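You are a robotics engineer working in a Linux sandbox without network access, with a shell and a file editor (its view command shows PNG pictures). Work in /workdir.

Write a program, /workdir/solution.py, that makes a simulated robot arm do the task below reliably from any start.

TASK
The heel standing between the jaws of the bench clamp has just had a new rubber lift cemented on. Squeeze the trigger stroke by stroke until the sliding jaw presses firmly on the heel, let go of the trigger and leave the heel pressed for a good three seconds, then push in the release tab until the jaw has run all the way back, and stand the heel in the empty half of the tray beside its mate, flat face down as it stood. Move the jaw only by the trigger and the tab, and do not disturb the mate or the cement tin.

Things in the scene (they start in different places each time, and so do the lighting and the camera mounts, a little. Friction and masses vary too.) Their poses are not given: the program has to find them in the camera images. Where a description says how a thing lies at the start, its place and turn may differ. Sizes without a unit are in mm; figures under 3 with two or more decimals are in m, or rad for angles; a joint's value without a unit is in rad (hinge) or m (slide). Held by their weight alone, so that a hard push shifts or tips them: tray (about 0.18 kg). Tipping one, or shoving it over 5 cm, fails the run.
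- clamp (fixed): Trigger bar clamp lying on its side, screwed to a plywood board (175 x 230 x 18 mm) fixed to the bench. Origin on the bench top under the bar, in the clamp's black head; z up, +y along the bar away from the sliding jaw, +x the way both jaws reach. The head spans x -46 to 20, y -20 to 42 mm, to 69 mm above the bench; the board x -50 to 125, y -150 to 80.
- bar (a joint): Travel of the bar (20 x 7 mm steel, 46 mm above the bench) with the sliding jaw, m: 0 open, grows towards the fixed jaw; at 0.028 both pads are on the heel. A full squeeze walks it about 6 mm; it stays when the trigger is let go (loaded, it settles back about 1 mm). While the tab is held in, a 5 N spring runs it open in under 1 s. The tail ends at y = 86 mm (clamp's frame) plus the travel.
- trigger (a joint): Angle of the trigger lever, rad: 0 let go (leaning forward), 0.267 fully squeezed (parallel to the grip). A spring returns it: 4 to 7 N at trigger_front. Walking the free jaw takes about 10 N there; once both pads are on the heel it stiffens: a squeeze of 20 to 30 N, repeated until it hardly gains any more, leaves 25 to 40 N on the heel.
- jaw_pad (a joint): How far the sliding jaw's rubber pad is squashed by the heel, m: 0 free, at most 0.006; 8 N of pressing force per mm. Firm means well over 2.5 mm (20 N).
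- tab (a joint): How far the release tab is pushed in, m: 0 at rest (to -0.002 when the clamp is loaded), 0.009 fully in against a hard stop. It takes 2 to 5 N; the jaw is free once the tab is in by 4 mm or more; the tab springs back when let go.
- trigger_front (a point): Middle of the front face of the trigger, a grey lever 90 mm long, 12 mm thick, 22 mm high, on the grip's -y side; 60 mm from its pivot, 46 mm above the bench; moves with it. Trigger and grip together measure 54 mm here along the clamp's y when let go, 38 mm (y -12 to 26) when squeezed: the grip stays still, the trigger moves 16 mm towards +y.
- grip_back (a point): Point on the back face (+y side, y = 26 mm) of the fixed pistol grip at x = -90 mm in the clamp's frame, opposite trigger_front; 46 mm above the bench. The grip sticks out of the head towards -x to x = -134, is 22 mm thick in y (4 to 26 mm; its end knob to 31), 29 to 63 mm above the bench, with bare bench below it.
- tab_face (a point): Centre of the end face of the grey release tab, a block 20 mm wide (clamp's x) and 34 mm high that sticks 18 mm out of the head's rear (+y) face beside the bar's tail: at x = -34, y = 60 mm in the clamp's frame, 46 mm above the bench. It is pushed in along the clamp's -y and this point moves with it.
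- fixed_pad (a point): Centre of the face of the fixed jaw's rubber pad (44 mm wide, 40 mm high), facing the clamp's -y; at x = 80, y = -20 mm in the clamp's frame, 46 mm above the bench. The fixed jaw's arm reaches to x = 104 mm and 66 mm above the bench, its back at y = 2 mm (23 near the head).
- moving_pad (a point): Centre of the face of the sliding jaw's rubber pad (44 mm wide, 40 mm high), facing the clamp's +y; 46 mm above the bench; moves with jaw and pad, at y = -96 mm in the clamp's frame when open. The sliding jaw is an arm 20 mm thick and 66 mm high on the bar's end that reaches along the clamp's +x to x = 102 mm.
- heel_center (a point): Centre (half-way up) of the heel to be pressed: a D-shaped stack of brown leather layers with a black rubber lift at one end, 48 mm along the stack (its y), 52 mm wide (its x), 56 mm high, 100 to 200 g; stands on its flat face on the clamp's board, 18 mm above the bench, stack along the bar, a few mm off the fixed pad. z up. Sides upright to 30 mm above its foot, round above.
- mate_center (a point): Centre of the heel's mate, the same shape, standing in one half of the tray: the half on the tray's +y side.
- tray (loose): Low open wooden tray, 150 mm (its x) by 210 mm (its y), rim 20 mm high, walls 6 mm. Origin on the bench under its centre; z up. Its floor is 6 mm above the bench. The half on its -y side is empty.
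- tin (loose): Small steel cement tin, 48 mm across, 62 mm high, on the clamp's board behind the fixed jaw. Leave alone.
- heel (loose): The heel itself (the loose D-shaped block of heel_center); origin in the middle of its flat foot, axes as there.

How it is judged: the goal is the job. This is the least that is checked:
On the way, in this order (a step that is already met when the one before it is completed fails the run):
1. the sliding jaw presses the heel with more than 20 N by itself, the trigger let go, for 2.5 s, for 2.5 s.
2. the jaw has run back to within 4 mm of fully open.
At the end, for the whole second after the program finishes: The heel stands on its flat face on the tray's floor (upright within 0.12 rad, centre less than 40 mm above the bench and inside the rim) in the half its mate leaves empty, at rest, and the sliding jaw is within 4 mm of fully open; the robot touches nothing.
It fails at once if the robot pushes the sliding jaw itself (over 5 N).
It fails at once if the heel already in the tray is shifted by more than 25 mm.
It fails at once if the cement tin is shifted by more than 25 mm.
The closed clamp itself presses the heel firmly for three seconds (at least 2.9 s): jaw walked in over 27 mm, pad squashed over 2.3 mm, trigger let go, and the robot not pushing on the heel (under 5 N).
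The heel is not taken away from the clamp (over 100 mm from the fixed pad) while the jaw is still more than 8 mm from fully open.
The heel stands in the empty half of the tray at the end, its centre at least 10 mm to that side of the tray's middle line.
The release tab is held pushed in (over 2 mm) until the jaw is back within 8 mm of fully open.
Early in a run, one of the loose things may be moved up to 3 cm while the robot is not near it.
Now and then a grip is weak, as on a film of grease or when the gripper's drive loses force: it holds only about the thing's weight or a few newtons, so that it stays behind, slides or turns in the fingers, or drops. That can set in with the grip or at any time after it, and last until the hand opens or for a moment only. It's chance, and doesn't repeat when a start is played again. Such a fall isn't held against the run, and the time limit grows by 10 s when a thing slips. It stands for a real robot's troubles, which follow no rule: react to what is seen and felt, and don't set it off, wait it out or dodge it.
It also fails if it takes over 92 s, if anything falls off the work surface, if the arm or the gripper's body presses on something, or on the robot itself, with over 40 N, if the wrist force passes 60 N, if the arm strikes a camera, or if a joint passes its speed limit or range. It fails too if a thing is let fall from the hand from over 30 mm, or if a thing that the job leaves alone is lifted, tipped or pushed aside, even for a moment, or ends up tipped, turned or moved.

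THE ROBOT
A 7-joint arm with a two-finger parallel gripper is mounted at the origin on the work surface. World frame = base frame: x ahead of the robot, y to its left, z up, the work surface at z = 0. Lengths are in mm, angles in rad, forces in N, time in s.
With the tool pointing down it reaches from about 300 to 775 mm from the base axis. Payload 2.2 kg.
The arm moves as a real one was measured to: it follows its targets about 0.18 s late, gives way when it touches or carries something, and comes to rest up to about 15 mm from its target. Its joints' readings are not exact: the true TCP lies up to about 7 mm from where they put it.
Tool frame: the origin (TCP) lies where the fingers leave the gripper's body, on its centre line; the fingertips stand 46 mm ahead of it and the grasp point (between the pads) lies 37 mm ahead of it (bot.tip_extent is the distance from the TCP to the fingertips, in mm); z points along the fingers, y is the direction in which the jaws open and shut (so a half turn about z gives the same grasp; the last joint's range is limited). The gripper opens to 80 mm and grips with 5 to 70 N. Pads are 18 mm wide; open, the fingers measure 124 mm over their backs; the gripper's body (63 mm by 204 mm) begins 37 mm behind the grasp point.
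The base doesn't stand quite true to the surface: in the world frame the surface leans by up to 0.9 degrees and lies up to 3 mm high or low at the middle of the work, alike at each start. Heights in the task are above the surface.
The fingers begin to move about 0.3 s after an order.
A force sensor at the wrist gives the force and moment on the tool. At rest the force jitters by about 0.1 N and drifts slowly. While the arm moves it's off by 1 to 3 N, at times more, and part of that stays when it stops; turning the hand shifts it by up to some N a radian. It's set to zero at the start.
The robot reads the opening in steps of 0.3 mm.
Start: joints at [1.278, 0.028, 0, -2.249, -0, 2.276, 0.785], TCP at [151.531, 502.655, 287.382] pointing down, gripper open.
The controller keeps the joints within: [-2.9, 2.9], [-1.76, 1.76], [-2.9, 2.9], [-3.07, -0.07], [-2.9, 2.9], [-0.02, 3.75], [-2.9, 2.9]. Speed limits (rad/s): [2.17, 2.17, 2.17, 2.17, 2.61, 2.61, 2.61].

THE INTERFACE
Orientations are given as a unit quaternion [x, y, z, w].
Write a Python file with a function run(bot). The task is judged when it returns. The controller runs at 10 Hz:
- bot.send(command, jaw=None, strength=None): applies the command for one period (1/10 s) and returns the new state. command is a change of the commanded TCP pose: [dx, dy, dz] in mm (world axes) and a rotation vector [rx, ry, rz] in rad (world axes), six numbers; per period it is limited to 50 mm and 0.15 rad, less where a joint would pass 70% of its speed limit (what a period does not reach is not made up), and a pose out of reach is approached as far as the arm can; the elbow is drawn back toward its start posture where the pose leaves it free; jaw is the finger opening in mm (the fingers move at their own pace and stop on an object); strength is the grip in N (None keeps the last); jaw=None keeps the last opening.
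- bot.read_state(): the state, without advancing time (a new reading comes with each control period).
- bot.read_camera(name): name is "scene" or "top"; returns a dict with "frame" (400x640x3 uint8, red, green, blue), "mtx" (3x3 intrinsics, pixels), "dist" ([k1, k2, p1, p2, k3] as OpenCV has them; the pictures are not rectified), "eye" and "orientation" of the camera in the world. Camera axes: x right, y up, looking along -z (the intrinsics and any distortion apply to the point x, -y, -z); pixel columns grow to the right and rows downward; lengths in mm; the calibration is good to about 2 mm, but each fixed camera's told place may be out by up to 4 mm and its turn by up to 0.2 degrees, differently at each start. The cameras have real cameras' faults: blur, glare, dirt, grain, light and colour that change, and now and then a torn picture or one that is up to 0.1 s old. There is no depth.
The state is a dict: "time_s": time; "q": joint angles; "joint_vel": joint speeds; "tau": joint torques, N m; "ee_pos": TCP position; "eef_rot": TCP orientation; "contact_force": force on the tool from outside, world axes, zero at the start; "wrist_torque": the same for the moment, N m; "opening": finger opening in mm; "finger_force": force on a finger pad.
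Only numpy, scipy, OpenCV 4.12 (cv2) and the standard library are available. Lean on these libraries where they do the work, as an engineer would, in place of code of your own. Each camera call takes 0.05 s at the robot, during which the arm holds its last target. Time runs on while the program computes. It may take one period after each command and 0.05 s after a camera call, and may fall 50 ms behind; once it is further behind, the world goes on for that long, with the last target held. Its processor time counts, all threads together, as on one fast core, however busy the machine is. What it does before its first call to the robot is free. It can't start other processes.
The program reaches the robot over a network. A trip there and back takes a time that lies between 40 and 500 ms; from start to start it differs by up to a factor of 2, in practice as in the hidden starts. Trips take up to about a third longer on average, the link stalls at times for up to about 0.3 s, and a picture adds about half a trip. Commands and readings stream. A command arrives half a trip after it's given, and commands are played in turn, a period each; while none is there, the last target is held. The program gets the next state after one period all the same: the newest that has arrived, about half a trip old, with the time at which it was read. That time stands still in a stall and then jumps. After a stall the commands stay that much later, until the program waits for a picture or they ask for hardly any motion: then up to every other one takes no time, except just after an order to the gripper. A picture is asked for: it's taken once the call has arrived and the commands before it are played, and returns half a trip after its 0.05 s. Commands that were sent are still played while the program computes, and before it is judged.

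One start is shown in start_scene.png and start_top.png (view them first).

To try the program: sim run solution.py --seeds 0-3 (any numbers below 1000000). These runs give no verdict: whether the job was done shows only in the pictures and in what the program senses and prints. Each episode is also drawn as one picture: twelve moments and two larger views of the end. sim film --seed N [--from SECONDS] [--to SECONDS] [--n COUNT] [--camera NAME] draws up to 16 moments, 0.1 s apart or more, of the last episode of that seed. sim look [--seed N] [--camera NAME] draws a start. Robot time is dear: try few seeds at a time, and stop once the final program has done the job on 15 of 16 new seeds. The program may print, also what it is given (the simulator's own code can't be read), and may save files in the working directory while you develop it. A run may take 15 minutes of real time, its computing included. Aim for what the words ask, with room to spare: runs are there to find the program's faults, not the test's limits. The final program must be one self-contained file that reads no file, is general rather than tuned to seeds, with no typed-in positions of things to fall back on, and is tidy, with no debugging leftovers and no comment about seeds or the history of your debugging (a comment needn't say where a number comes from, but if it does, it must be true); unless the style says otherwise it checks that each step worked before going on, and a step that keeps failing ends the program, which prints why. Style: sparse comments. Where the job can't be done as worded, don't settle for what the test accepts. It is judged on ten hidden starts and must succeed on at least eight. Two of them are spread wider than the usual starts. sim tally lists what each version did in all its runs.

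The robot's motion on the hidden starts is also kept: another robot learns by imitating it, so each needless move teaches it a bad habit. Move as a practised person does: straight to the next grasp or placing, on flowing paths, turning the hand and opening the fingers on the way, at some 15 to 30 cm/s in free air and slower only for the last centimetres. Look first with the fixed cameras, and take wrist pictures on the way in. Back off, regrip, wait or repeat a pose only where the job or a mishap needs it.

View /workdir/start_scene.png

View /workdir/start_top.png

```bash
cd /workdir; ls -la; sim --help; sim run --help; sim look --help; sim film --help; nproc; python3 -V
```

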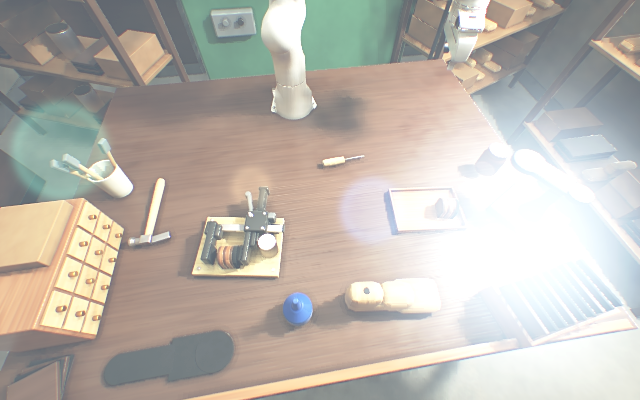

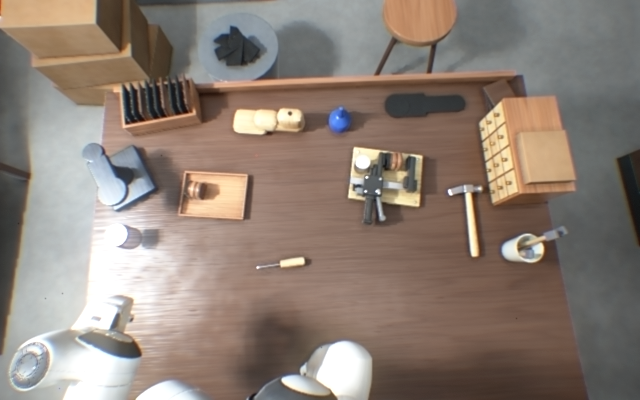

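```text
total 556
drwxr-xr-x  3 agent agent   4096 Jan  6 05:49 .
drwxr-xr-x 23 root  root    4096 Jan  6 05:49 ..
drwxr-xr-x  2 agent agent   4096 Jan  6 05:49 pics
-rw-r--r--  1 agent agent 269849 Jan  1  1970 start_scene.png
-rw-r--r--  1 agent agent 283930 Jan  1  1970 start_top.png
usage: sim [-h] {run,look,film,tally} ...

positional arguments:
  {run,look,film,tally}

options:
  -h, --help            show this help message and exit
usage: sim run [-h] [--seeds SEEDS] [--film] program

positional arguments:
  program

options:
  -h, --help     show this help message and exit
  --seeds SEEDS
  --film
usage: sim look [-h] [--seed SEED] [--camera CAMERA]

options:
  -h, --help       show this help message and exit
  --seed SEED
  --camera CAMERA
usage: sim film [-h] [--seed SEED] [--from START] [--to STOP] [--n N]
                [--camera CAMERA]

options:
  -h, --help       show this help message and exit
  --seed SEED
  --from START
  --to STOP
  --n N
  --camera CAMERA
4
Python 3.13.15
```

```bash
cd /workdir; mkdir -p data; cat > cap.py <<'E'
import numpy as np, pickle, time
def run(bot):
    s=bot.read_state(); print(s)
    out={'scene':[], 'top':[]}
    for i in range(2):
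        for n in out:
            out[n].append(bot.read_camera(n)); print(n, bot.read_state()['time_s'])
    for n in out: print({k:v for k,v in out[n][0].items() if k!='frame'})
    print([a for a in dir(bot) if not a.startswith('_')], bot.tip_extent)
    f='data/cap_%d.pkl'%(time.time()*1000); print(f)
    pickle.dump(out,open(f,'wb'))
E
time sim run cap.py --seeds 0-1; time sim look --seed 2; ls pics data
```

```text
seed 0: ran (1.74 s)
  peaks (forces smoothed over 0.04 s; joint_speed as a share of its limit): {'wrist_N': 0.03, 'joint_speed': 0.0}
  printed:
    {'time_s': 0.0, 'q': array([ 1.27786561e+00,  2.66619649e-02,  1.27917699e-04, -2.24803972e+00,
           -1.74979937e-07,  2.27622644e+00,  7.85428956e-01]), 'joint_vel': array([-7.48204337e-04,  1.69732647e-04, -2.71642880e-04,  6.17879693e-07,
            3.93943403e-04,  1.37860882e-03,  2.26794237e-04]), 'tau': array([ -0.14675015, -28.66784257,  -0.10635588,  20.85657747,
             0.48458691,   2.2539409 ,   0.13446529]), 'ee_pos': array([151.61609423, 502.92683207, 288.1894544 ]), 'eef_rot': array([ 8.02703757e-01,  5.96377479e-01,  6.10973430e-04, -4.56000759e-04]), 'contact_force': array([0., 0., 0.]), 'wrist_torque': array([-0.00338821, -0.00219162, -0.00509641]), 'finger_force': 0.0, 'opening': 80.4}
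    scene 0.0917
    top 0.2083
    scene 0.3167
    top 0.425
    {'mtx': array([[274.59259259,   0.        , 319.5       ],
           [  0.        , 274.59259259, 199.5       ],
           [  0.        ,   0.        ,   1.        ]]), 'dist': array([-0.0091,  0.0116,  0.    ,  0.    ,  0.    ]), 'eye': array([936.94928333, -48.59754572, 740.87306461]), 'orientation': array([0.21507522, 0.184092  , 0.61087522, 0.73938099])}
    {'mtx': array([[365.28888889,   0.        , 319.5       ],
           [  0.        , 365.28888889, 199.5       ],
           [  0.        ,   0.        ,   1.        ]]), 'dist': array([-0.05,  0.06,  0.  ,  0.  ,  0.  ]), 'eye': array([ 263.12864364,   29.77175799, 1174.90706523]), 'orientation': array([-0.07243224,  0.08109165,  0.7105258 , -0.69521996])}
    ['Unreachable', 'read_camera', 'read_state', 'send', 'tip_extent'] 46.199999999999996
    data/cap_1799215979008.pkl
seed 1: ran (1.74 s)
  peaks (forces smoothed over 0.04 s; joint_speed as a share of its limit): {'wrist_N': 0.03, 'joint_speed': 0.0}
  printed:
    {'time_s': 0.0, 'q': array([ 1.27788406e+00,  2.66788722e-02,  1.02189297e-04, -2.24805808e+00,
            5.03656121e-06,  2.27627524e+00,  7.85392490e-01]), 'joint_vel': array([-0.00062979,  0.00047045,  0.00127324,  0.00070112,  0.00049559,
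            0.00076397,  0.00045878]), 'tau': array([ -0.14623698, -28.66402408,  -0.10452019,  20.86112296,
             0.48798838,   2.25540747,   0.13440551]), 'ee_pos': array([151.61972349, 502.92688085, 288.17690337]), 'eef_rot': array([ 8.02696053e-01,  5.96387839e-01,  6.15432487e-04, -4.61339807e-04]), 'contact_force': array([0., 0., 0.]), 'wrist_torque': array([ 0.00502919, -0.01150655,  0.00340433]), 'finger_force': 0.0, 'opening': 80.4}
    scene 0.0917
    top 0.2
    scene 0.3167
    top 0.425
    {'mtx': array([[274.59259259,   0.        , 319.5       ],
           [  0.        , 274.59259259, 199.5       ],
           [  0.        ,   0.        ,   1.        ]]), 'dist': array([-0.0091,  0.0116,  0.    ,  0.    ,  0.    ]), 'eye': array([938.57961378, -71.02426072, 704.66143453]), 'orientation': array([0.23366782, 0.1854843 , 0.5834899 , 0.75533732])}
    {'mtx': array([[365.28888889,   0.        , 319.5       ],
           [  0.        , 365.28888889, 199.5       ],
           [  0.        ,   0.        ,   1.        ]]), 'dist': array([-0.05,  0.06,  0.  ,  0.  ,  0.  ]), 'eye': array([ 248.28184722,   39.85660538, 1197.55949704]), 'orientation': array([-0.07666915,  0.08220362,  0.71598859, -0.68900271])}
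    ['Unreachable', 'read_camera', 'read_state', 'send', 'tip_extent'] 46.199999999999996
    data/cap_1799215978847.pkl
2 run
picture: /workdir/pics/look_1.png
data:
cap_1799215978847.pkl
cap_1799215979008.pkl

pics:
look_1.png

real	0m9.278s
user	0m0.045s
sys	0m0.007s

real	0m5.247s
user	0m0.041s
sys	0m0.010s
```

View /workdir/pics/look_1.png

```bash
cd /workdir; cat > cap.py <<'E'
import numpy as np, pickle, time
def run(bot):
    out={'scene':[], 'top':[]}
    for i in range(3):
        for n in out:
            out[n].append(bot.read_camera(n))
    f='data/cap_%d.pkl'%(out['top'][0]['eye'].sum()*1000); print(f)
    pickle.dump(out,open(f,'wb'))
E
rm data/*; sim run cap.py --seeds 0-23 > cap.log; python3 - <<'E'
import re,os
t=open('cap.log').read()
for s,f in re.findall(r'seed (\d+):.*?(data/cap_\d+.pkl)',t,re.S): os.rename(f,'data/s%s.pkl'%s)
E
grep ran cap.log; ls data pics; python3 -c "import cv2,scipy,matplotlib"
```

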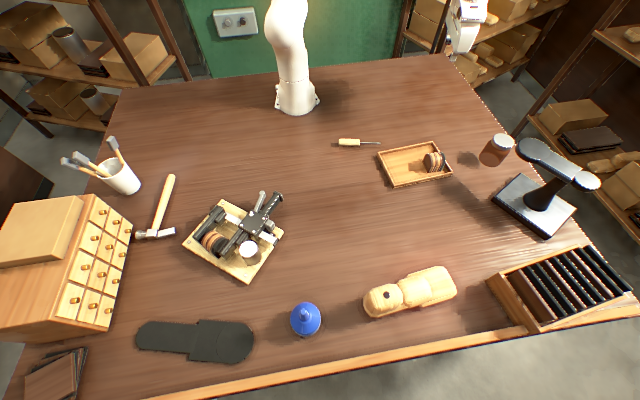

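```text
seed 0: ran (1.97 s)
seed 1: ran (1.97 s)
seed 2: ran (2.06 s)
seed 3: ran (2.0 s)
seed 4: ran (1.97 s)
seed 5: ran (1.97 s)
seed 6: ran (2.0 s)
seed 7: ran (1.96 s)
seed 8: ran (2.06 s)
seed 9: ran (2.1 s)
seed 10: ran (2.1 s)
seed 11: ran (1.97 s)
seed 12: ran (1.97 s)
seed 13: ran (1.98 s)
seed 14: ran (1.97 s)
seed 15: ran (2.02 s)
seed 16: ran (1.99 s)
seed 17: ran (2.11 s)
seed 18: ran (1.97 s)
seed 19: ran (1.97 s)
seed 20: ran (1.97 s)
seed 21: ran (2.0 s)
seed 22: ran (2.1 s)
seed 23: ran (2.01 s)
data:
s0.pkl
s1.pkl
s10.pkl
s11.pkl
s12.pkl
s13.pkl
s14.pkl
s15.pkl
s16.pkl
s17.pkl
s18.pkl
s19.pkl
s2.pkl
s20.pkl
s21.pkl
s22.pkl
s23.pkl
s3.pkl
s4.pkl
s5.pkl
s6.pkl
s7.pkl
s8.pkl
s9.pkl

pics:
look_1.png
Traceback (most recent call last):
  File "<string>", line 1, in <module>
    import cv2,scipy,matplotlib
ModuleNotFoundError: No module named 'matplotlib'
```

```bash
cd /workdir; cat > viz.py <<'E'
import numpy as np, cv2, pickle
from scipy.spatial.transform import Rotation as R
def load(s): return pickle.load(open(f'data/s{s}.pkl','rb'))
def proj(c,P):
    P=np.asarray(P,float); p=(P-c['eye'])@R.from_quat(c['orientation']).as_matrix()
    x=p[...,0]/-p[...,2]; y=p[...,1]/p[...,2]; r=x*x+y*y; k=c['dist']; f=1+k[0]*r+k[1]*r*r+k[4]*r**3
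    m=c['mtx']; return np.stack([m[0,0]*x*f+m[0,2],m[1,1]*y*f+m[1,2]],-1)
def rect(c,x0,x1,y0,y1,z,res,img=None):
    X,Y=np.meshgrid(np.arange(x1,x0,-res),np.arange(y1,y0,-res),indexing='ij')
    uv=proj(c,np.stack([X,Y,X*0+z],-1)).astype(np.float32)
    return cv2.remap(c['frame'] if img is None else img,uv,None,cv2.INTER_CUBIC)
def save(n,ims,w):
    while len(ims)%w: ims.append(ims[0]*0)
    cv2.imwrite(n,np.vstack([np.hstack(ims[i:i+w]) for i in range(0,len(ims),w)])[...,::-1])
if __name__=='__main__':
  for n in ['top','scene']:
    save(f'pics/{n}.png',[cv2.putText(rect(load(s)[n][0],200,800,-450,550,18,2.5),str(s),(5,20),0,.7,(0,255,0),2) for s in range(24)],4)
E
python3 viz.py
```

View /workdir/pics/top.png

View /workdir/pics/scene.png

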